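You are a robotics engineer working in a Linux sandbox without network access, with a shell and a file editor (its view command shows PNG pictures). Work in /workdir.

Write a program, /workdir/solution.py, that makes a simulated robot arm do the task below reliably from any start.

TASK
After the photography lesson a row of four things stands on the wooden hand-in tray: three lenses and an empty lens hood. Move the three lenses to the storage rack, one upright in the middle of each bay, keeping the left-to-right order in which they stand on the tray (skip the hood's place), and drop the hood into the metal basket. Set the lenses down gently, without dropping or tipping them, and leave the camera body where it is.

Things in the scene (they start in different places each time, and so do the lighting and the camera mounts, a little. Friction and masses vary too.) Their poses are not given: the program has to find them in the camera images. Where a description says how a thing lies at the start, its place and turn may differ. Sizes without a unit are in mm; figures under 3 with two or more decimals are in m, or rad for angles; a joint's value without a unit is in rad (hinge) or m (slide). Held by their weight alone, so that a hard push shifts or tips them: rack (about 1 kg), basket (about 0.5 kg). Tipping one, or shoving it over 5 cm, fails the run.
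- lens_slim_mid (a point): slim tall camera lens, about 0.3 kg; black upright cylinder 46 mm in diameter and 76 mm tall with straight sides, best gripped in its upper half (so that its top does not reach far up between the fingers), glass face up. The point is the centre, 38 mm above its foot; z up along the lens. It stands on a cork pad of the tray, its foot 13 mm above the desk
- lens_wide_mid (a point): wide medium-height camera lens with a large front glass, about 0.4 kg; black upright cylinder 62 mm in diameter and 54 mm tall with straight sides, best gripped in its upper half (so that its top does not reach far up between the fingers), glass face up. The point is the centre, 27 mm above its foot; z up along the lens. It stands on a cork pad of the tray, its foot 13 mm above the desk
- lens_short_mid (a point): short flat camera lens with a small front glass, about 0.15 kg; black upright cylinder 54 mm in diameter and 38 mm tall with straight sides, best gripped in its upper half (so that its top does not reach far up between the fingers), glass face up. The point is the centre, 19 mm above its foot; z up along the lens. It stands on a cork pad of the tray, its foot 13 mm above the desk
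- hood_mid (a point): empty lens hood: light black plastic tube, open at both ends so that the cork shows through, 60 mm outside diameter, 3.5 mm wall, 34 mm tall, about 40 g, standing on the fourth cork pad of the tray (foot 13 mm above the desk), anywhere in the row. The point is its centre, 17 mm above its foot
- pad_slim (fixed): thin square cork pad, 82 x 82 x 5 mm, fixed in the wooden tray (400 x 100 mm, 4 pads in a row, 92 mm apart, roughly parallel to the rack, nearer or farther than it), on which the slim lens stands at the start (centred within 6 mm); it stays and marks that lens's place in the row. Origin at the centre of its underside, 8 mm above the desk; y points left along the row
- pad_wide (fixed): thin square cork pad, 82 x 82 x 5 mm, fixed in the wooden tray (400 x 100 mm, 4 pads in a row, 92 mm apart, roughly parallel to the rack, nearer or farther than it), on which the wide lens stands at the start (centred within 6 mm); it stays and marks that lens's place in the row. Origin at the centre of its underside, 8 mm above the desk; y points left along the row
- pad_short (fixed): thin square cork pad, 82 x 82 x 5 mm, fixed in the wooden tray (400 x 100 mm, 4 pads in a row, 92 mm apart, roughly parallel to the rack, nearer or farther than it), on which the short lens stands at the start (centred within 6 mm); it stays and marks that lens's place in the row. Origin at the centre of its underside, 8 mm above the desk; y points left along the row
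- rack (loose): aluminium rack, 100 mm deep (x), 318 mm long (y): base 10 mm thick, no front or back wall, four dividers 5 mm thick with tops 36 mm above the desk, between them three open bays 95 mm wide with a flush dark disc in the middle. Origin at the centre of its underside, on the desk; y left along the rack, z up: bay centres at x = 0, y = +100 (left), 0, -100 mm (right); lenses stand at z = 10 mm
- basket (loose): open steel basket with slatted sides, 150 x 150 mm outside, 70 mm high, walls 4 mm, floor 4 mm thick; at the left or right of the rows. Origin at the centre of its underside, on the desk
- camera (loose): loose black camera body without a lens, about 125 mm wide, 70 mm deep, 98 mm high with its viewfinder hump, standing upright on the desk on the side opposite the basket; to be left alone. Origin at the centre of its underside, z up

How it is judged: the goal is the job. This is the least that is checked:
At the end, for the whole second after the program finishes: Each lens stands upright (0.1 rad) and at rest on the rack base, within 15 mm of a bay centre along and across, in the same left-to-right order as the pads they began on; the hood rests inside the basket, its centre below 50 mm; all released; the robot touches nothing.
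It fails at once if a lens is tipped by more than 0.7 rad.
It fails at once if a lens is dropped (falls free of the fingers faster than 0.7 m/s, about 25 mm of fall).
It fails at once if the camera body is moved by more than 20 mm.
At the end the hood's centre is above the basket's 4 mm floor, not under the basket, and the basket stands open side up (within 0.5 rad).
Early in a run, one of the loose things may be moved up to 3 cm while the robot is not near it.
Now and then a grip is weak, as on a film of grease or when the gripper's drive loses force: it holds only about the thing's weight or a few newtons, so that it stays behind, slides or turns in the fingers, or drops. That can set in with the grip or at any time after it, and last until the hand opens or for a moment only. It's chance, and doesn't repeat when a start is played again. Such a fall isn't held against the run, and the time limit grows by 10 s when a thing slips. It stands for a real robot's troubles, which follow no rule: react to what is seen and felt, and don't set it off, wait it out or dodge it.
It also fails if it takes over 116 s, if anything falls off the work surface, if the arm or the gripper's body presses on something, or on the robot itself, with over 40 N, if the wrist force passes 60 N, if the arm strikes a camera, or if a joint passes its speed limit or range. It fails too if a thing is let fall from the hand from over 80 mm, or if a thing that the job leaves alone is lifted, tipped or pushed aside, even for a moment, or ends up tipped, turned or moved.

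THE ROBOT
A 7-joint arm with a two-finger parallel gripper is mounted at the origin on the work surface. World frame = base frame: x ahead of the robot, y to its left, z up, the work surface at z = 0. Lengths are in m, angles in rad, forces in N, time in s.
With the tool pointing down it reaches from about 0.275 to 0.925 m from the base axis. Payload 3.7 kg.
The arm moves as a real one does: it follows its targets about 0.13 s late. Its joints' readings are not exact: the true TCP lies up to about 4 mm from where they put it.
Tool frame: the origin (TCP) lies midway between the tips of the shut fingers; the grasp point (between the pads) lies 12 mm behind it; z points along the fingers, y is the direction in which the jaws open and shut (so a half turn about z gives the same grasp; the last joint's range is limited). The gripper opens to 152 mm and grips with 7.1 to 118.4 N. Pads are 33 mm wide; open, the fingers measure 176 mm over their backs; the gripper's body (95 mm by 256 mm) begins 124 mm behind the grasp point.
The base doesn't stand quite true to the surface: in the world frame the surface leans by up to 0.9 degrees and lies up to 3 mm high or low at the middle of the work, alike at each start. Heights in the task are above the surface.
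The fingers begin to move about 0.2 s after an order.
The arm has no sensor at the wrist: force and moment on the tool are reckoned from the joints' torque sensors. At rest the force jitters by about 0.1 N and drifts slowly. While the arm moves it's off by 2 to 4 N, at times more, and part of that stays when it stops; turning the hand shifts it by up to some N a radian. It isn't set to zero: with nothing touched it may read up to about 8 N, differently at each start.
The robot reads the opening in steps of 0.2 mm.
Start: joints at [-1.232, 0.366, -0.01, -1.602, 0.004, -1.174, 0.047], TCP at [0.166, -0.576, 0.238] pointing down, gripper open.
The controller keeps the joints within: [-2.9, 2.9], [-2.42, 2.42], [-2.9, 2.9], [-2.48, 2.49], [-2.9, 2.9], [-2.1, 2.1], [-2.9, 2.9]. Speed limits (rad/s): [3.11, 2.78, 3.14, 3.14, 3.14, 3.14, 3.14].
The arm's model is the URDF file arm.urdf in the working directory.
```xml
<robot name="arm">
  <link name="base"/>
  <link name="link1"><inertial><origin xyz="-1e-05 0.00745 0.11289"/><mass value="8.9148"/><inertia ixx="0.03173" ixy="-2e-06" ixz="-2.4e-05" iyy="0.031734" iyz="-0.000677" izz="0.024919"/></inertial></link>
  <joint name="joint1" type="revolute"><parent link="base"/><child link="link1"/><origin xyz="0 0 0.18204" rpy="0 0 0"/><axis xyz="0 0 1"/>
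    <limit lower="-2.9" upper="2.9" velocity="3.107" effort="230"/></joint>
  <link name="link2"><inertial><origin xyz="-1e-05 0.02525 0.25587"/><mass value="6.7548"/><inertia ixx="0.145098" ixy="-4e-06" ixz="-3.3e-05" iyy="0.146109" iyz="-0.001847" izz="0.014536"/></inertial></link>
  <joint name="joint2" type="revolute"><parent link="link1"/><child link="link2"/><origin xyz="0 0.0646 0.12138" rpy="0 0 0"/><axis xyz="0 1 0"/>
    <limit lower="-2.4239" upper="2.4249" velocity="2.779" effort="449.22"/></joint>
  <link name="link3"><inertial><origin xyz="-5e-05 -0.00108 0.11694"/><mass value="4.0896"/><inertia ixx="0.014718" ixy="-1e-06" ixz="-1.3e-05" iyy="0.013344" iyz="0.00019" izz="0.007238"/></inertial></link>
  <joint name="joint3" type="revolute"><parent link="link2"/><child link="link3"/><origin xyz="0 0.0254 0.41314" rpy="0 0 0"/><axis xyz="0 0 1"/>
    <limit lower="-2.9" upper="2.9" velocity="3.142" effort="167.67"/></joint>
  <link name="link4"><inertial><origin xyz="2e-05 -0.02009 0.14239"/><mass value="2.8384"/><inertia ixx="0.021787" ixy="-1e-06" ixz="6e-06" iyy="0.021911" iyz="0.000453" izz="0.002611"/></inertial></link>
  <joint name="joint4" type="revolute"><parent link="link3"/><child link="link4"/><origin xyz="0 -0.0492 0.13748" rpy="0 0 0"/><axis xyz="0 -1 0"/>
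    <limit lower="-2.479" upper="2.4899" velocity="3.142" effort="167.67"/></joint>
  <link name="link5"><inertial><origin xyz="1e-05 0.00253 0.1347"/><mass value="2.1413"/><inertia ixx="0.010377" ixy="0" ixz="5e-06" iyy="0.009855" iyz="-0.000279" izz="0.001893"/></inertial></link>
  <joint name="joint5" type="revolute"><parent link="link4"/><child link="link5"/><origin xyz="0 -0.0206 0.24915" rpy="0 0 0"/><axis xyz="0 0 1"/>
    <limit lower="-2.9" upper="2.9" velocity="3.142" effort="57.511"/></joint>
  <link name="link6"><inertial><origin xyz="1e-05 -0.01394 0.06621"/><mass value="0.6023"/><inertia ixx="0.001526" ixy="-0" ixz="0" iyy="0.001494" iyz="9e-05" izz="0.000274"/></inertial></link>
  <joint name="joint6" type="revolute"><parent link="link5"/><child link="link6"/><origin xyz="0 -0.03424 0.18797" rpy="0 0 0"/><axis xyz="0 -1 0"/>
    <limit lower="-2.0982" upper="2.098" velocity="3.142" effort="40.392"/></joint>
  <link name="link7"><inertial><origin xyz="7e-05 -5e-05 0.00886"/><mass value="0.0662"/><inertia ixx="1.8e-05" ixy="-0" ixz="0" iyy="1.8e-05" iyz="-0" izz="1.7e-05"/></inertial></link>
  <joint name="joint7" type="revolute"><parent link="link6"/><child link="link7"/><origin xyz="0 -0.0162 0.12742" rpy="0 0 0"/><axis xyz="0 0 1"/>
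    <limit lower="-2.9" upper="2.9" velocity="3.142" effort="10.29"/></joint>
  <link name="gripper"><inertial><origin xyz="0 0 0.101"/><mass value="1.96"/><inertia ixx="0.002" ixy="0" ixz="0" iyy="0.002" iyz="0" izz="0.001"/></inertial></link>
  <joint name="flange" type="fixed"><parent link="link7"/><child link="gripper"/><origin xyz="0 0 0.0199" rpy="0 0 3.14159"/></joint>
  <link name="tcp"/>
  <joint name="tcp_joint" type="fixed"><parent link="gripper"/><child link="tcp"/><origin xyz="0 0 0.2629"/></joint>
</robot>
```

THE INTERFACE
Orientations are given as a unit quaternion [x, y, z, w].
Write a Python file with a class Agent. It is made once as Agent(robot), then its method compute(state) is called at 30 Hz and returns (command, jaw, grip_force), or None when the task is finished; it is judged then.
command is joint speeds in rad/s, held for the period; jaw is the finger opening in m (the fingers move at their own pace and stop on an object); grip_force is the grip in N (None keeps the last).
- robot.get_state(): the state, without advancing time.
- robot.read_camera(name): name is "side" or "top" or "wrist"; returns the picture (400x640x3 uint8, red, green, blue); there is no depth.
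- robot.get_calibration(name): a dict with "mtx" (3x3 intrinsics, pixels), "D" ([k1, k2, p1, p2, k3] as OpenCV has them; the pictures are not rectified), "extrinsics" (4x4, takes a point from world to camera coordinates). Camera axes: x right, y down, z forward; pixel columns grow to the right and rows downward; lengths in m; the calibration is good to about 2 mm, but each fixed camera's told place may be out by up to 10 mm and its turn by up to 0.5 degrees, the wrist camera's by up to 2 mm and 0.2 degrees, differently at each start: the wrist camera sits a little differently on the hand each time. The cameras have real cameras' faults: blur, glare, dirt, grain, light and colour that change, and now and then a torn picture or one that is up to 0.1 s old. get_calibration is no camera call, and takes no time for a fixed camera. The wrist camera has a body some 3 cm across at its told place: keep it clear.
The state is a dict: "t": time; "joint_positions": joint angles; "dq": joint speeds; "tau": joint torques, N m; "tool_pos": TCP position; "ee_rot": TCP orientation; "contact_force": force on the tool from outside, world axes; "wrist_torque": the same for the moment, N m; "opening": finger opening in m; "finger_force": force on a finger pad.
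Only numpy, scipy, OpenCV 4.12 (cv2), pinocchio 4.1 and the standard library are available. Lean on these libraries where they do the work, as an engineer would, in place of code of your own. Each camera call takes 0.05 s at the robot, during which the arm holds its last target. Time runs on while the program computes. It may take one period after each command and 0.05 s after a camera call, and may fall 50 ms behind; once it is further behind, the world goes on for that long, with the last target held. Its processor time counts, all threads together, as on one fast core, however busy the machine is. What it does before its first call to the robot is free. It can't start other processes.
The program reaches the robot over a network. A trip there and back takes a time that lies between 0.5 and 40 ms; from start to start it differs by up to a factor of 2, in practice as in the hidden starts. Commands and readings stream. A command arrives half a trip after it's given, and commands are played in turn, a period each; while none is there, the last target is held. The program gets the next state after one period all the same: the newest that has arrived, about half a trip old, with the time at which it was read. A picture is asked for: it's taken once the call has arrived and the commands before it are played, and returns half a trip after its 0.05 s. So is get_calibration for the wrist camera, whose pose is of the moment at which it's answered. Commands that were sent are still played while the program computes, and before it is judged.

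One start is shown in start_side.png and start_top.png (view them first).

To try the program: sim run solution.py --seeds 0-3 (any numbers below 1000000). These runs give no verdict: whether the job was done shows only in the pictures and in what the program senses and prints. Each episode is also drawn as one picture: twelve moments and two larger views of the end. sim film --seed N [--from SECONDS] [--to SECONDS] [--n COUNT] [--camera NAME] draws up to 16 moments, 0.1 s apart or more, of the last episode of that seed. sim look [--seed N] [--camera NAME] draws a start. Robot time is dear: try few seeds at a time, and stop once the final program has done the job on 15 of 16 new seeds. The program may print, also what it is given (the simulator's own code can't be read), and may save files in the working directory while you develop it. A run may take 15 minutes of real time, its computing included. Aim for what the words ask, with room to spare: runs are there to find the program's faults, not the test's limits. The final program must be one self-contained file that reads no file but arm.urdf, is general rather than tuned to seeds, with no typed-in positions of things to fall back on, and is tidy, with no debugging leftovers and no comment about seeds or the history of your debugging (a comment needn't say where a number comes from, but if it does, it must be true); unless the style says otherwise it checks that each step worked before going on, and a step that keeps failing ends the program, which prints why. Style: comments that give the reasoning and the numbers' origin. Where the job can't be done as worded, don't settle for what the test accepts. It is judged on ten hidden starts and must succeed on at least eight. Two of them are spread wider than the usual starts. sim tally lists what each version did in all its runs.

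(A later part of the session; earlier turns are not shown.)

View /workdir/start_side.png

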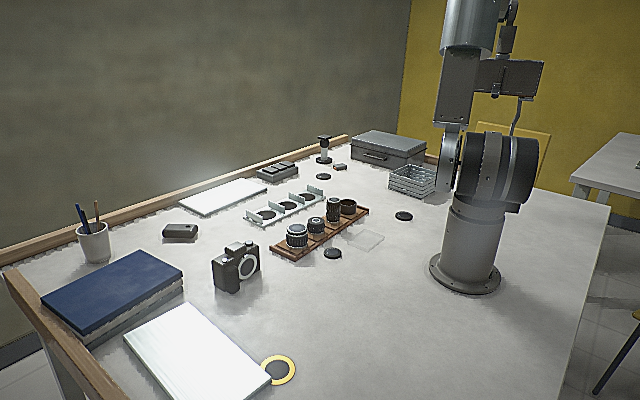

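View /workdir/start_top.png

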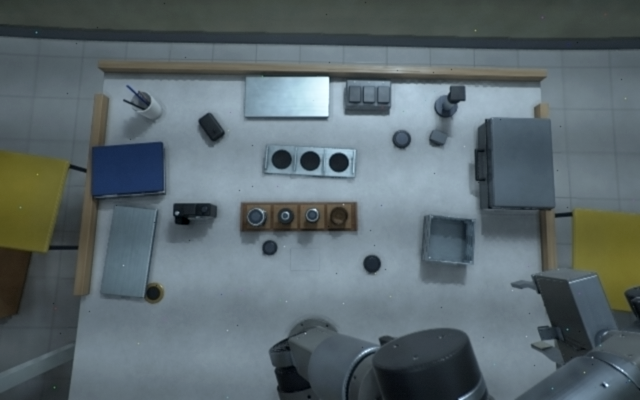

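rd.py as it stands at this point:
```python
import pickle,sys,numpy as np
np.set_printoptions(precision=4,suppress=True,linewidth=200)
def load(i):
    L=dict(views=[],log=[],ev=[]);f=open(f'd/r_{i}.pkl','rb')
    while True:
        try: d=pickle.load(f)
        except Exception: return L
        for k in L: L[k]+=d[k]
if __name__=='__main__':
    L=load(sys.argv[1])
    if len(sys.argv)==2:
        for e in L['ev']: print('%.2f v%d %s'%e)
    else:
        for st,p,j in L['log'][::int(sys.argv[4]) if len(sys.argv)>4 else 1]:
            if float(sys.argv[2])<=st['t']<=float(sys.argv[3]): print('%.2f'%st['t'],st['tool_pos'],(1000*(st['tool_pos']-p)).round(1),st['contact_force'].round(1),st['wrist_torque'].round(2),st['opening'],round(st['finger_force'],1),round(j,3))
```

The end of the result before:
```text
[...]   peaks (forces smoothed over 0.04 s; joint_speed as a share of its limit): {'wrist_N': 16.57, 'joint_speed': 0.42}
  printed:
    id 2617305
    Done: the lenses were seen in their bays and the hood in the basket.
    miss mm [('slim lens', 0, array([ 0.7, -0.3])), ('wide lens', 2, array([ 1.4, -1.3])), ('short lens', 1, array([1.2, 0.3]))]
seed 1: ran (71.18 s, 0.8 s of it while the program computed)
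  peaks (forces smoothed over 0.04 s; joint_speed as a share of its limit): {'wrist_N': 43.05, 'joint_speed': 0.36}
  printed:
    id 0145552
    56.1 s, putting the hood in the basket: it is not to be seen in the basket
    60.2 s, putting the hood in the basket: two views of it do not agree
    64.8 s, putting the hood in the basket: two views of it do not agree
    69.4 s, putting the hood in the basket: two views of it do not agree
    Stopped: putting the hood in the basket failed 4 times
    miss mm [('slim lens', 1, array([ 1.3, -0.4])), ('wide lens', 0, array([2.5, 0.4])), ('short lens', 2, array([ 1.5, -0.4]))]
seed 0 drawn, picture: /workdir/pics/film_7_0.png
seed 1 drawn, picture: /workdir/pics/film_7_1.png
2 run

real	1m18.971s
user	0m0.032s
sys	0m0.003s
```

```bash
cd /workdir; python3 rd.py 0145552; python3 rd.py 2617305 | grep -v find_lens | tail -70
```

View /workdir/pics/film_7_1.png

```text
0.10 v0 find_tray  [0.5966 0.0663] 0.08 0.91
0.10 v0 find_rack  [0.415  0.1291] 0.0 0.93
0.10 v0 find_basket  [0.4944 0.3846] 0.015 0.96
0.10 v0 find_basket  [ 0.7708 -0.4462] 0.715 0.61
0.10 v0 find_camera_body  [ 0.4862 -0.3853] 0.229 0.77
0.10 v0 find_camera_body  [ 0.4277 -0.3948] 0.429 0.72
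0.10 v0 find_camera_body  [ 0.6076 -0.5382] -1.571 0.71
4.42 v1 find_tray  [0.6102 0.0513] 0.08 0.94
4.42 v1 find_lens slim lens [0.594  0.2037] 0 0.22
4.42 v1 find_lens slim lens [0.6086 0.0978] 0 0.75
4.42 v1 find_lens slim lens [0.5998 0.001 ] 0 0.32
4.42 v1 find_lens slim lens [ 0.6458 -0.0648] 0 0.26
4.42 v1 find_lens wide lens [0.5986 0.186 ] 0 0.71
4.42 v1 find_lens wide lens [0.6131 0.0926] 0 0.41
4.42 v1 find_lens wide lens [ 0.6381 -0.0111] 0 0.31
4.42 v1 find_lens wide lens [ 0.6469 -0.0995] 0 0.34
4.42 v1 find_lens short lens [0.5999 0.1911] 0 0.38
4.42 v1 find_lens short lens [0.5827 0.1151] 0 0.42
4.42 v1 find_lens short lens [0.6242 0.0006] 0 0.68
4.42 v1 find_lens short lens [ 0.6227 -0.0849] 0 0.91
4.42 v1 find_hood hood [0.6013 0.1849] 0 0.48
4.42 v1 find_hood hood [0.6213 0.0941] 0 0.45
4.42 v1 find_hood hood [ 0.6161 -0.0008] 0 0.57
4.42 v1 find_hood hood [ 0.6238 -0.0872] 0 0.62
5.97 v2 find_rack  [0.417  0.0949] -0.03 0.93
7.51 v3 find_lens slim lens [0.6087 0.0975] 0 0.74
8.59 v4 find_lens slim lens [0.6082 0.0985] 0 0.72
8.59 v4 triangulate  [0.6085 0.0975 0.0929]
8.59 v4 > grasp slim lens
10.64 v5 < grasp [0.6093 0.0981 0.0625] 0.04371 
11.43 v6 find_lens slim lens [0.6114 0.0976] 0 0.63
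11.43 v6 find_lens slim lens [0.6114 0.0976] 0 0.64
12.92 v7 find_lens slim lens [0.6114 0.0976] 0 0.63
12.92 v7 find_lens slim lens [0.6115 0.0972] 0 0.4
12.92 v7 find_rack  [0.4165 0.0949] -0.03 0.78
14.35 v7 > lower_until_touch
15.45 v7 < lower_until_touch [0.4179 0.0954 0.0589] 0.04371 True
15.45 v7 > let_go
16.45 v7 < let_go [0.4137 0.0946 0.1259] 0.063798 
17.57 v8 find_lens slim lens [0.4199 0.0949] 0 0.74
17.57 v8 find_rack  [0.4176 0.0952] -0.03 0.9
19.14 v9 find_lens wide lens [0.5985 0.1848] 0 0.71
20.23 v10 find_lens wide lens [0.5983 0.1858] 0 0.62
20.23 v10 triangulate  [0.5985 0.1849 0.0704]
20.23 v10 > grasp wide lens
22.25 v11 < grasp [0.5995 0.1842 0.0454] 0.059892 
23.03 v12 find_lens wide lens [0.6015 0.1852] 0 0.58
23.03 v12 find_lens wide lens [0.6015 0.1852] 0 0.58
24.43 v13 find_lens wide lens [0.6015 0.1852] 0 0.58
24.43 v13 find_lens wide lens [0.6016 0.185 ] 0 0.47
24.43 v13 find_rack  [0.4163 0.095 ] -0.03 0.64
25.82 v13 > lower_until_touch
26.93 v13 < lower_until_touch [0.4213 0.1946 0.042 ] 0.059892 True
26.93 v13 > let_go
27.99 v13 < let_go [0.4174 0.193  0.1262] 0.07998 
28.91 v14 find_lens slim lens [0.4196 0.0948] 0 0.74
28.91 v14 find_lens wide lens [0.4237 0.1955] 0 0.67
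28.91 v14 find_rack  [0.4185 0.0949] -0.045 0.91
30.63 v15 find_lens short lens [ 0.6226 -0.0836] 0 0.85
31.73 v16 find_lens short lens [ 0.6225 -0.083 ] 0 0.83
31.73 v16 triangulate  [ 0.6226 -0.0836  0.0532]
31.73 v16 > grasp short lens
33.71 v17 < grasp [ 0.6233 -0.0839  0.0321] 0.051893999999999996 
34.50 v18 find_lens short lens [ 0.6254 -0.0829] 0 0.74
34.50 v18 find_lens short lens [ 0.6253 -0.0829] 0 0.8
37.02 v19 find_lens short lens [ 0.6254 -0.0829] 0 0.74
37.02 v19 find_lens short lens [ 0.6253 -0.0839] 0 0.61
37.02 v19 find_rack  [0.4187 0.0954] -0.045 0.9
38.58 v19 > lower_until_touch
39.65 v19 < lower_until_touch [ 0.4148 -0.006   0.029 ] 0.051893999999999996 True
39.65 v19 > let_go
40.75 v19 < let_go [ 0.4102 -0.0054  0.1263] 0.071982 
42.17 v20 find_lens slim lens [0.4198 0.0946] 0 0.74
42.17 v20 find_lens wide lens [0.4241 0.1953] 0 0.67
42.17 v20 find_lens short lens [ 0.417  -0.0054] 0 0.89
42.17 v20 find_rack  [0.4185 0.095 ] -0.03 0.83
45.06 v22 find_basket  [0.5165 0.3948] -0.035 0.86
47.25 v23 find_hood hood [0.6163 0.0001] 0 0.75
48.37 v24 find_hood hood [ 0.6155 -0.0001] 0 0.73
48.37 v24 triangulate  [0.6159 0.0001 0.0465]
48.37 v24 > grasp hood
50.38 v25 < grasp [0.6166 0.0001 0.0265] 0.060264 
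53.92 v25 > let_go
55.02 v25 < let_go [0.5145 0.3926 0.1265] 0.08035199999999999 
56.11 v26 find_hood hood [0.521  0.3929] 0 0.43
56.11 v26 > let_go
56.21 v26 < let_go [0.5089 0.4748 0.1366] 0.15196199999999999 
58.15 v28 find_basket  [0.5171 0.3956] 0.015 0.88
59.07 v29 find_hood hood [0.5218 0.393 ] 0 0.43
59.07 v29 find_hood hood [0.5414 0.5435] 0 0.49
60.18 v30 find_hood hood [0.5327 0.5535] 0 0.27
60.18 v30 triangulate  [0.5372 0.5478 0.0424]
60.18 v30 > let_go
60.65 v30 < let_go [0.5427 0.5443 0.1309] 0.09002399999999999 
62.76 v32 find_basket  [0.517  0.3955] 0.015 0.91
63.68 v33 find_hood hood [0.5222 0.3931] 0 0.43
63.68 v33 find_hood hood [0.5414 0.5441] 0 0.47
64.80 v34 find_hood hood [0.5326 0.5541] 0 0.28
64.80 v34 triangulate  [0.5371 0.5484 0.0424]
64.80 v34 > let_go
65.27 v34 < let_go [0.5428 0.5449 0.131 ] 0.09002399999999999 
67.38 v36 find_basket  [0.517  0.3952] 0.015 0.9
68.29 v37 find_hood hood [0.5219 0.393 ] 0 0.43
68.29 v37 find_hood hood [0.5415 0.5441] 0 0.48
69.41 v38 find_hood hood [0.5343 0.5541] 0 0.3
69.41 v38 triangulate  [0.538  0.551  0.0354]
69.41 v38 > let_go
69.88 v38 < let_go [0.5422 0.5454 0.1309] 0.09002399999999999 
0.10 v0 find_tray  [ 0.464  -0.0477] -0.08 0.74
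0.10 v0 find_rack  [0.6634 0.0321] 0.04 0.72
0.10 v0 find_basket  [0.5569 0.3518] 0.215 0.87
0.10 v0 find_basket  [ 0.7517 -0.1944] -0.285 0.54
0.10 v0 find_camera_body  [ 0.623 -0.555] -1.571 0.74
0.10 v0 find_camera_body  [ 0.4876 -0.3762] 0.629 0.7
0.10 v0 find_camera_body  [ 0.7013 -0.3579] -1.371 0.63
3.73 v1 find_tray  [ 0.4638 -0.0504] -0.095 0.83
3.73 v1 find_hood hood [0.491  0.0609] 0 0.48
3.73 v1 find_hood hood [ 0.4688 -0.0064] 0 0.47
3.73 v1 find_hood hood [ 0.4584 -0.0898] 0 0.44
3.73 v1 find_hood hood [ 0.4542 -0.1863] 0 0.64
5.33 v2 find_rack  [0.6673 0.043 ] 0.04 0.9
7.94 v4 triangulate  [0.4801 0.0934 0.0937]
7.94 v4 > grasp slim lens
10.03 v5 < grasp [0.4813 0.0932 0.0635] 0.04371 
12.93 v7 find_rack  [0.668  0.0426] 0.04 0.89
14.63 v7 > lower_until_touch
15.63 v7 < lower_until_touch [0.664  0.143  0.0611] 0.04371 True
15.63 v7 > let_go
16.60 v7 < let_go [0.6611 0.1419 0.1247] 0.063798 
17.52 v8 find_rack  [0.6675 0.0427] 0.04 0.92
20.27 v10 triangulate  [ 0.4596 -0.094   0.0686]
20.27 v10 > grasp wide lens
22.32 v11 < grasp [ 0.4604 -0.094   0.0434] 0.059892 
24.73 v13 find_rack  [0.6683 0.0443] 0.04 0.93
26.57 v13 > lower_until_touch
27.57 v13 < lower_until_touch [ 0.6723 -0.057   0.0409] 0.059892 True
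27.57 v13 > let_go
28.63 v13 < let_go [ 0.6695 -0.0563  0.1263] 0.07998 
30.05 v14 find_rack  [0.6676 0.0437] 0.04 0.87
32.73 v16 triangulate  [ 0.4668 -0.0031  0.0549]
32.73 v16 > grasp short lens
34.72 v17 < grasp [ 0.4675 -0.004   0.0336] 0.051708 
37.08 v19 find_rack  [0.6675 0.0443] 0.04 0.88
38.58 v19 > lower_until_touch
39.58 v19 < lower_until_touch [0.6684 0.0431 0.0312] 0.051708 True
39.58 v19 > let_go
40.68 v19 < let_go [0.6652 0.0435 0.1262] 0.071796 
41.81 v20 find_rack  [0.6678 0.0436] 0.04 0.75
44.74 v22 find_basket  [0.5648 0.367 ] 0.165 0.79
47.46 v23 find_hood hood [ 0.4535 -0.1886] 0 0.65
48.58 v24 find_hood hood [ 0.4526 -0.1887] 0 0.73
48.58 v24 triangulate  [ 0.453  -0.1886  0.0467]
48.58 v24 > grasp hood
50.60 v25 < grasp [ 0.454  -0.1884  0.0266] 0.059892 
54.80 v25 > let_go
55.87 v25 < let_go [0.562  0.3657 0.1252] 0.07998 
56.95 v26 find_hood hood [0.5629 0.3649] 0 0.59
```

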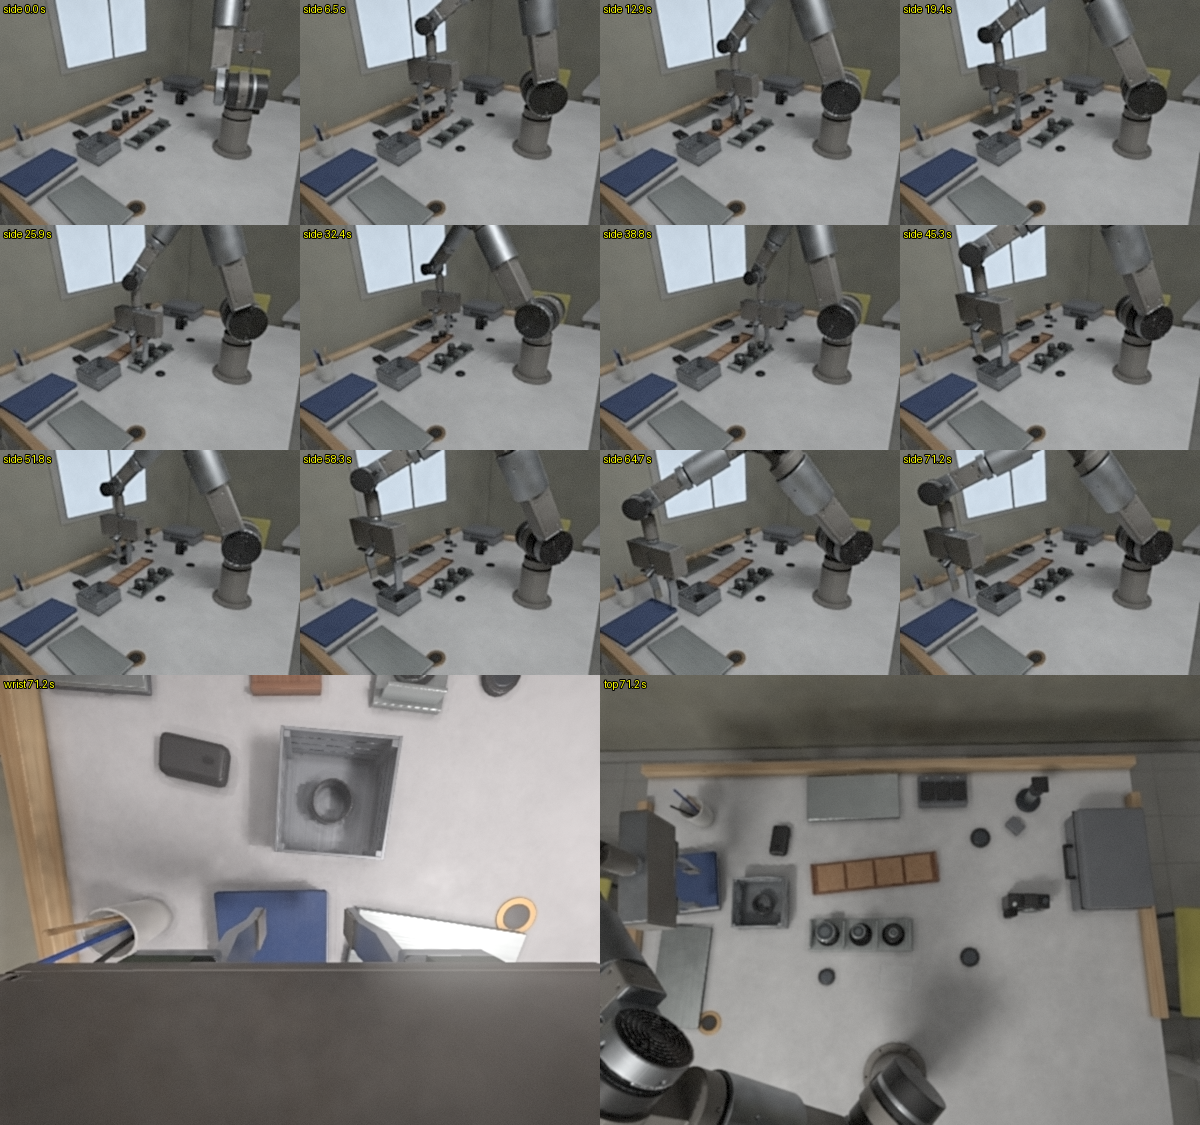

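```bash
cd /workdir; cat > pl.py <<'E'
from rd import *
import cv2
L=load(sys.argv[1])
F=np.array([s['contact_force'] for s,_,_ in L['log']]);t=np.array([s['t'] for s,_,_ in L['log']])
n=np.linalg.norm(F-F[0],axis=1);print([(round(t[i],1),int(n[i])) for i in range(len(n)) if n[i]>10 and n[i]==n[max(0,i-20):i+20].max()])
out=[]
for i in map(int,sys.argv[2:]):
    im=L['views'][i][1][90:260,220:420,::-1].astype('f');im=np.clip(im*235/np.percentile(im,99.5),0,255).astype('uint8')
    out.append(cv2.resize(im,None,fx=2.5,fy=2.5,interpolation=cv2.INTER_CUBIC))
while len(out)%4: out.append(out[0]*0)
if out: cv2.imwrite('m.png',np.vstack([np.hstack(out[i:i+4]) for i in range(0,len(out),4)]))
E
python3 pl.py 2617305; python3 pl.py 0145552 3 4 5 6 7 9 11 13 19 23 25 26; python3 rd.py 0145552 8.6 16.6 2
```

View /workdir/m.png

```text
[(np.float64(15.8), 13), (np.float64(27.6), 15), (np.float64(39.7), 17)]
[(np.float64(15.6), 34), (np.float64(26.9), 34), (np.float64(33.9), 10), (np.float64(39.8), 44)]
8.62 [0.6094 0.0962 0.1445] [ 0.7 -1.3  0.7] [-0.6 -3.  -0.8] [ 0.   -0.   -0.02] 0.076074 0.0 0.076
8.69 [0.6093 0.0962 0.1445] [ 0.7 -1.3  1.9] [-0.9 -2.9 -0.8] [ 0.   -0.   -0.02] 0.076074 0.0 0.076
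8.76 [0.6093 0.0961 0.1445] [ 0.7 -1.4  4.9] [-0.8 -2.7 -0.7] [ 0.01  0.01 -0.02] 0.076074 0.0 0.076
8.82 [0.6093 0.0961 0.1445] [ 0.7 -1.4  9.7] [-0.9 -2.8 -0.8] [ 0.01 -0.01 -0.02] 0.076074 0.0 0.076
8.89 [0.6097 0.0962 0.1445] [ 1.1 -1.3 16.4] [-2.6 -3.3 -0.9] [-0.05  0.23 -0.03] 0.076074 0.0 0.076
8.96 [0.6133 0.097  0.1441] [ 4.7 -0.5 24.4] [-1.  -2.6  1.5] [ 0.04 -0.06 -0.09] 0.076074 0.0 0.076
9.03 [0.6149 0.0973 0.1395] [ 6.3 -0.2 29.1] [-0.2 -3.4  1.2] [-0.   -0.05 -0.02] 0.076074 0.0 0.076
9.09 [0.614  0.097  0.1305] [ 5.4 -0.5 30. ] [-0.  -3.6  0.5] [-0.06  0.01  0.06] 0.076074 0.0 0.076
9.16 [0.6124 0.0971 0.1191] [ 3.8 -0.4 28.4] [-0.4 -3.9  0.8] [-0.12  0.05  0.06] 0.076074 0.0 0.076
9.22 [0.611  0.0968 0.1072] [ 2.5 -0.7 25.3] [-0.1 -2.9  0.2] [-0.1   0.02  0.03] 0.076074 0.0 0.076
9.29 [0.6101 0.0966 0.0958] [ 1.6 -0.9 21.5] [-0.9 -1.6 -0.7] [-0.04  0.03 -0.03] 0.076074 0.0 0.076
9.36 [0.6095 0.0967 0.0856] [ 0.9 -0.7 17.1] [-0.9 -2.6 -0.8] [-0.05  0.03 -0.02] 0.076074 0.0 0.076
9.43 [0.6091 0.0971 0.0771] [ 0.5 -0.4 12.5] [-1.  -2.9 -1.7] [-0.    0.01 -0.01] 0.076074 0.0 0.076
9.49 [0.6088 0.0973 0.0704] [ 0.3 -0.1  7.9] [-0.2 -3.2 -1.6] [-0.03 -0.01  0.06] 0.076074 0.0 0.076
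9.56 [0.6088 0.0975 0.066 ] [0.2 0.  4. ] [-0.2 -2.9 -0.9] [-0.06  0.01  0.03] 0.076074 0.0 0.076
9.62 [0.6088 0.0976 0.0635] [0.3 0.1 1.6] [-0.3 -2.9 -0.4] [-0.09  0.01  0.03] 0.076074 0.0 0.076
9.69 [0.609  0.0976 0.0626] [0.5 0.1 0.7] [-0.1 -2.7 -0.2] [-0.1   0.01  0.03] 0.076074 0.0 0.076
9.76 [0.6093 0.0977 0.0626] [0.7 0.2 0.7] [-0.5 -2.8  0.3] [-0.09  0.01  0.01] 0.076074 0.0 0.076
9.82 [0.6094 0.0977 0.0626] [0.9 0.2 0.7] [-0.7 -2.8  0.2] [-0.09  0.02 -0.  ] 0.076074 0.0 0.076
9.89 [0.6094 0.0977 0.0626] [0.9 0.2 0.7] [-0.4 -2.9  0.4] [-0.09  0.02 -0.  ] 0.076074 0.0 0.076
9.96 [0.6095 0.0977 0.0626] [0.9 0.2 0.7] [-0.7 -2.9  0.5] [-0.09  0.02 -0.01] 0.076074 0.0 0.0
10.03 [0.6094 0.0977 0.0626] [0.9 0.2 0.7] [-0.7 -2.8  0.2] [-0.09  0.02 -0.01] 0.076074 0.0 0.0
10.09 [0.6094 0.0977 0.0626] [0.9 0.3 0.7] [-0.6 -2.8  0.3] [-0.09  0.02 -0.01] 0.076074 0.0 0.0
10.16 [0.6094 0.0979 0.0626] [0.8 0.4 0.6] [-0.5 -3.3  0.3] [-0.11  0.    0.01] 0.07347 0.0 0.0
10.22 [0.6093 0.0981 0.0625] [0.8 0.6 0.6] [-0.4 -3.2 -0. ] [-0.09  0.01  0.01] 0.062124 0.0 0.0
10.29 [0.6091 0.0981 0.0625] [0.6 0.6 0.6] [-7.1 -3.4  3.5] [-0.16  1.3   0.01] 0.047802 1.2 0.0
10.36 [0.6093 0.0981 0.0624] [0.7 0.6 0.5] [-0.6 -2.9  2.5] [-0.13  0.01  0.02] 0.04371 40.0 0.0
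10.43 [0.6093 0.0981 0.0625] [0.8 0.6 0.6] [-0.4 -3.   1.8] [-0.13 -0.01  0.02] 0.04371 40.0 0.0
10.49 [0.6093 0.0981 0.0625] [0.8 0.6 0.4] [-0.6 -3.1  1.6] [-0.13 -0.02  0.02] 0.04371 40.0 0.0
10.71 [0.6093 0.0981 0.0625] [ 0.8  0.7 -1.5] [-0.3 -3.   1.6] [-0.12 -0.02  0.02] 0.04371 40.0 0.0
10.78 [0.6093 0.0981 0.0624] [ 0.8  0.6 -5.8] [-0.4 -3.2  1.5] [-0.13 -0.02  0.02] 0.04371 40.0 0.0
10.84 [0.6093 0.0981 0.0625] [ 0.8  0.7 -9.9] [-0.4 -3.2  1.6] [-0.13 -0.02  0.02] 0.04371 40.0 0.0
10.91 [0.6081 0.0979 0.0626] [ -0.4   0.4 -11.8] [ 1.4 -2.4 -3.9] [ 0.03 -0.25  0.03] 0.04371 40.0 0.0
10.97 [0.6046 0.0972 0.0643] [ -3.9  -0.3 -10.2] [-0.6 -2.8 -3.9] [-0.    0.09  0.06] 0.04371 40.0 0.0
11.04 [0.6031 0.0969 0.067 ] [-5.4 -0.6 -7.5] [-1.5 -2.9 -4.5] [0.04 0.17 0.08] 0.04371 40.0 0.0
11.11 [0.6043 0.0972 0.0698] [-4.2 -0.3 -4.7] [-0.3 -2.5 -4.1] [ 0.12 -0.04  0.03] 0.04371 40.0 0.0
11.18 [0.6061 0.0975 0.0718] [-2.4  0.  -2.6] [-0.  -3.  -3.7] [ 0.06 -0.08  0.03] 0.04371 40.0 0.0
11.24 [0.6072 0.0978 0.073 ] [-1.3  0.3 -1.4] [-0.6 -3.3 -4.2] [ 0.07 -0.05 -0.  ] 0.04371 40.0 0.0
11.47 [0.6085 0.098  0.0744] [-0.1  0.6  0.4] [-0.3 -3.6 -4.2] [ 0.06 -0.03  0.02] 0.04371 40.0 0.0
11.53 [0.6087 0.0981 0.0746] [0.2 0.6 0.7] [-0.2 -3.7 -4. ] [ 0.06 -0.04  0.03] 0.04371 40.0 0.0
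11.60 [0.6087 0.0981 0.0746] [1.2 0.7 0.7] [-0.5 -3.5 -4.1] [ 0.06 -0.02  0.02] 0.04371 40.0 0.0
11.67 [0.6087 0.0981 0.0746] [4.3 0.9 0.7] [-0.4 -3.7 -4.4] [ 0.06 -0.03  0.03] 0.04371 40.0 0.0
11.73 [0.6088 0.0981 0.0749] [10.3  1.2  1. ] [-0.7 -3.7 -5.4] [0.05 0.03 0.04] 0.04371 40.0 0.0
11.80 [0.6086 0.0981 0.0763] [18.9  1.7  2.3] [ 1.5 -3.2 -3.5] [ 0.15 -0.3   0.01] 0.04371 40.0 0.0
11.87 [0.6044 0.0975 0.0765] [25.6  1.6  2.6] [ 2.3 -4.  -3.6] [ 0.03 -0.33  0.08] 0.04371 40.0 0.0
11.93 [0.5957 0.0968 0.0759] [29.5  1.7  2. ] [ 1.6 -3.9 -3.8] [ 0.   -0.17  0.12] 0.04371 40.0 0.0
12.00 [0.5847 0.0962 0.0757] [31.5  1.8  1.8] [ 1.2 -4.1 -4.2] [ 0.02 -0.11  0.11] 0.04371 40.0 0.0
12.07 [0.5728 0.0956 0.0759] [32.1  1.9  2. ] [ 0.9 -4.4 -3.1] [-0.06 -0.07  0.12] 0.04371 40.0 0.0
12.13 [0.5602 0.095  0.0762] [30.5  1.9  2.3] [ 0.1 -3.7 -3.6] [-0.02 -0.02  0.1 ] 0.04371 40.0 0.0
12.20 [0.5476 0.0944 0.0765] [26.6  1.8  2.6] [-0.5 -3.1 -3.8] [0.02 0.04 0.08] 0.04371 40.0 0.0
12.27 [0.5362 0.0939 0.0768] [21.1  1.6  2.9] [-1.4 -3.2 -3.4] [-0.03  0.13  0.05] 0.04371 40.0 0.0
12.33 [0.5267 0.0934 0.0771] [14.7  1.3  3.2] [-1.5 -4.  -2.8] [-0.07  0.18  0.08] 0.04371 40.0 0.0
12.40 [0.5198 0.0931 0.0771] [8.8 1.1 3.2] [-1.8 -4.  -2.8] [-0.04  0.17  0.05] 0.04371 40.0 0.0
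12.47 [0.5154 0.093  0.0767] [4.5 0.9 2.8] [-1.9 -3.5 -2.1] [-0.11  0.19  0.03] 0.04371 40.0 0.0
12.53 [0.5132 0.093  0.0761] [2.3 0.9 2.1] [-1.6 -3.3 -2.1] [-0.12  0.14  0.02] 0.04371 40.0 0.0
12.60 [0.5126 0.0929 0.0755] [1.7 0.9 1.6] [-1.1 -3.2 -1.8] [-0.12  0.06  0.01] 0.04371 40.0 0.0
12.67 [0.5125 0.0929 0.0754] [1.6 0.8 1.4] [-1.  -3.  -1.8] [-0.13  0.05 -0.  ] 0.04371 40.0 0.0
12.73 [0.5124 0.0929 0.0753] [1.5 0.8 1.3] [-1.  -3.  -1.7] [-0.13  0.04 -0.  ] 0.04371 40.0 0.0
12.95 [0.5121 0.0923 0.0751] [1.5 0.2 1.2] [-1.3 -2.7 -1.6] [-0.1   0.04 -0.01] 0.04371 40.0 0.0
13.02 [0.512  0.0922 0.0751] [3.5 0.1 1.1] [-0.9 -3.1 -1.9] [-0.11  0.03 -0.  ] 0.04371 40.0 0.0
13.08 [0.5117 0.0921 0.0748] [ 7.9 -0.2  0.9] [-0.4 -2.6 -1.5] [-0.08 -0.05 -0.  ] 0.04371 40.0 0.0
13.15 [0.5097 0.0921 0.0737] [13.6 -0.5 -0.2] [ 0.1 -3.2 -2.2] [-0.11 -0.12  0.  ] 0.04371 40.0 0.0
13.22 [0.5053 0.0922 0.0727] [19.5 -0.8 -1.2] [ 0.4 -3.5 -2.3] [-0.12 -0.15 -0.03] 0.04371 40.0 0.0
13.28 [0.4982 0.0924 0.0724] [24.5 -1.  -1.5] [ 1.2 -2.6 -2.7] [-0.08 -0.18  0.05] 0.04371 40.0 0.0
13.35 [0.4888 0.0928 0.0727] [28.1 -1.1 -1.2] [ 1.1 -3.1 -2.5] [-0.08 -0.13  0.08] 0.04371 40.0 0.0
13.42 [0.4775 0.0933 0.0732] [29.4 -1.1 -0.7] [ 0.3 -3.5 -2.5] [-0.08 -0.08  0.07] 0.04371 40.0 0.0
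13.48 [0.4651 0.0939 0.0736] [28.3 -0.9 -0.3] [ 0.2 -2.7 -2.7] [-0.03 -0.03  0.09] 0.04371 40.0 0.0
13.55 [0.4524 0.0944 0.0739] [24.7 -0.7 -0. ] [ 0.  -2.5 -3.3] [0.02 0.01 0.1 ] 0.04371 40.0 0.0
13.62 [0.4407 0.0949 0.0742] [19.2 -0.4  0.3] [-1.6 -3.4 -4. ] [0.04 0.09 0.05] 0.04371 40.0 0.0
13.68 [0.4308 0.0953 0.0744] [12.7 -0.1  0.5] [-1.5 -3.  -3.7] [0.02 0.16 0.06] 0.04371 40.0 0.0
13.75 [0.4238 0.0957 0.0746] [6.7 0.3 0.7] [-1.7 -2.6 -3.9] [0.08 0.17 0.06] 0.04371 40.0 0.0
13.82 [0.4198 0.0958 0.0748] [2.7 0.3 1. ] [-0.7 -3.  -4.5] [0.08 0.08 0.12] 0.04371 40.0 0.0
13.88 [0.4183 0.0958 0.0748] [1.3 0.3 3.2] [-0.6 -2.6 -4.4] [0.12 0.04 0.08] 0.04371 40.0 0.0
13.95 [0.4183 0.0958 0.0745] [1.2 0.4 6.1] [-0.5 -2.8 -4.4] [ 0.09 -0.01  0.05] 0.04371 40.0 0.0
14.02 [0.4192 0.0962 0.0742] [2.2 0.7 6.7] [-0.3 -2.7 -4.4] [ 0.09 -0.04  0.04] 0.04371 40.0 0.0
14.08 [0.4201 0.0964 0.0733] [3.  0.9 5.8] [-0.4 -2.4 -3.6] [ 0.08 -0.04  0.01] 0.04371 40.0 0.0
14.15 [0.4198 0.0963 0.0718] [2.7 0.8 4.3] [-0.5 -2.6 -3.9] [ 0.05 -0.01  0.02] 0.04371 40.0 0.0
14.22 [0.4191 0.0961 0.0705] [2.1 0.6 3. ] [-0.3 -2.4 -4.1] [0.03 0.01 0.05] 0.04371 40.0 0.0
14.28 [0.4187 0.0959 0.0696] [1.7 0.5 2.2] [-0.7 -2.3 -3.6] [0.03 0.   0.01] 0.04371 40.0 0.0
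14.35 [0.4184 0.0959 0.0691] [1.4 0.4 1.6] [-0.6 -2.6 -3.5] [0.02 0.   0.02] 0.04371 40.0 0.0
14.42 [0.4183 0.0958 0.0687] [1.3 0.4 1.9] [-0.9 -2.5 -3.8] [ 0.04 -0.    0.  ] 0.04371 40.0 0.0
14.48 [0.4181 0.0958 0.0684] [1.1 0.3 2.3] [-1.  -2.4 -3.7] [ 0.04 -0.01 -0.01] 0.04371 40.0 0.0
14.55 [0.4184 0.0958 0.068 ] [1.4 0.4 2.5] [-0.8 -2.3 -3.5] [ 0.06 -0.04 -0.01] 0.04371 40.0 0.0
14.62 [0.4186 0.0959 0.0673] [1.6 0.5 2.5] [-0.8 -2.1 -3.8] [ 0.07 -0.03 -0.01] 0.04371 40.0 0.0
14.68 [0.418  0.0957 0.0663] [0.9 0.2 2.2] [-1.  -2.3 -3.5] [ 0.03  0.01 -0.  ] 0.04371 40.0 0.0
14.75 [0.4176 0.0956 0.0655] [0.5 0.1 2. ] [-0.7 -2.6 -3.5] [0.02 0.01 0.01] 0.04371 40.0 0.0
14.82 [0.4177 0.0956 0.0648] [0.6 0.1 2. ] [-0.8 -2.6 -3.4] [0.02 0.   0.  ] 0.04371 40.0 0.0
14.88 [0.4177 0.0956 0.0641] [0.6 0.2 2. ] [-0.8 -2.2 -3.4] [ 0.03 -0.   -0.01] 0.04371 40.0 0.0
14.95 [0.4178 0.0956 0.0635] [0.8 0.2 2. ] [-1.  -2.2 -3.2] [ 0.02 -0.   -0.03] 0.04371 40.0 0.0
15.02 [0.4178 0.0956 0.0628] [0.8 0.2 2. ] [-1.  -2.9 -3.2] [ 0.    0.   -0.02] 0.04371 40.0 0.0
15.08 [0.4178 0.0956 0.0622] [0.8 0.1 2. ] [-1.1 -2.8 -3.2] [ 0.01  0.   -0.01] 0.04371 40.0 0.0
15.15 [0.4179 0.0956 0.0615] [0.8 0.1 2. ] [-1.3 -3.  -3.1] [-0.02  0.01 -0.02] 0.04371 40.0 0.0
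15.22 [0.4179 0.0956 0.0609] [0.8 0.1 2. ] [-1.2 -2.7 -3.2] [ 0.    0.01 -0.01] 0.04371 40.0 0.0
15.28 [0.4179 0.0956 0.0602] [0.8 0.1 2. ] [-1.3 -2.9 -3.6] [ 0.02  0.01 -0.02] 0.04371 40.0 0.0
15.35 [0.4179 0.0956 0.0595] [0.8 0.2 2. ] [-1.  -2.9 -3.2] [ 0.01  0.   -0.01] 0.04371 40.0 0.0
15.42 [0.4178 0.0955 0.059 ] [ 0.7  0.  -0.2] [-3.6 -4.3 17.7] [-0.24  0.59  0.01] 0.04371 40.0 0.0
15.48 [0.4179 0.0954 0.0589] [ 0.8 -0.1 -0.2] [-5.5  1.2 32.7] [1.17 1.23 0.03] 0.04371 40.0 0.064
15.55 [0.4179 0.0954 0.0589] [ 0.8 -0.1 -0.2] [-5.5  1.2 32.8] [1.16 1.24 0.03] 0.04371 40.0 0.064
15.62 [0.4179 0.0954 0.0589] [ 0.8 -0.  -0.2] [-5.5  1.2 32.8] [1.17 1.24 0.03] 0.04371 40.0 0.064
15.68 [0.4176 0.0952 0.0587] [ 0.6 -0.3 -0.4] [-2.8 -4.  -3.9] [-0.13  0.2   0.01] 0.046314 0.0 0.064
15.75 [0.4177 0.0952 0.0588] [ 0.6 -0.2 -0.4] [-3.  -4.1 -1.2] [-0.15  0.2  -0.03] 0.057288 0.0 0.064
15.82 [0.4178 0.0953 0.0588] [ 0.7 -0.1 -0.5] [-0.5 -2.7 -1.2] [ 0.04 -0.07 -0.04] 0.062124 0.0 0.064
15.88 [0.4178 0.0953 0.0588] [ 0.7 -0.1 -2.7] [-0.8 -2.2 -0.8] [ 0.09 -0.08 -0.04] 0.06324 0.0 0.064
15.95 [0.4178 0.0953 0.0588] [ 0.7 -0.2 -9.3] [-1.4 -2.4 -1.1] [ 0.07 -0.02 -0.05] 0.063612 0.0 0.064
16.02 [0.4171 0.0951 0.0589] [  0.   -0.4 -20.3] [ 0.4 -2.  -2.2] [ 0.09 -0.21 -0.05] 0.063612 0.0 0.064
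16.08 [0.4122 0.0936 0.0615] [ -4.8  -1.8 -31.8] [-2.4 -4.1 -4.6] [-0.04  0.14  0.01] 0.063612 0.0 0.064
16.15 [0.4098 0.093  0.0698] [ -7.3  -2.5 -38.3] [-1.9 -4.2 -4.3] [0.06 0.03 0.02] 0.063798 0.0 0.064
16.22 [0.4103 0.0933 0.0826] [ -6.7  -2.2 -38.4] [-1.7 -3.5 -2. ] [ 0.02 -0.02 -0.03] 0.063798 0.0 0.064
16.28 [0.4114 0.0938 0.0973] [ -5.6  -1.7 -32.7] [-1.2 -2.6 -1.6] [ 0.1  -0.06 -0.04] 0.063798 0.0 0.064
16.35 [0.4125 0.0942 0.1112] [ -4.6  -1.3 -23. ] [-1.2 -3.9 -0.6] [ 0.08 -0.06  0.01] 0.063798 0.0 0.064
16.42 [0.4133 0.0945 0.1221] [ -3.7  -1.  -12.9] [-1.1 -4.   0.6] [ 0.01 -0.03  0.01] 0.063798 0.0 0.064
16.48 [0.4139 0.0947 0.1288] [-3.1 -1.4 -6.5] [-1.6 -4.1 -0.3] [ 0.07 -0.02  0.01] 0.063798 0.0 0.152
16.55 [0.4146 0.0949 0.1318] [-2.2 -5.1 -5.2] [-1.7 -3.2 -0.7] [ 0.04 -0.02 -0.02] 0.063798 0.0 0.152
```

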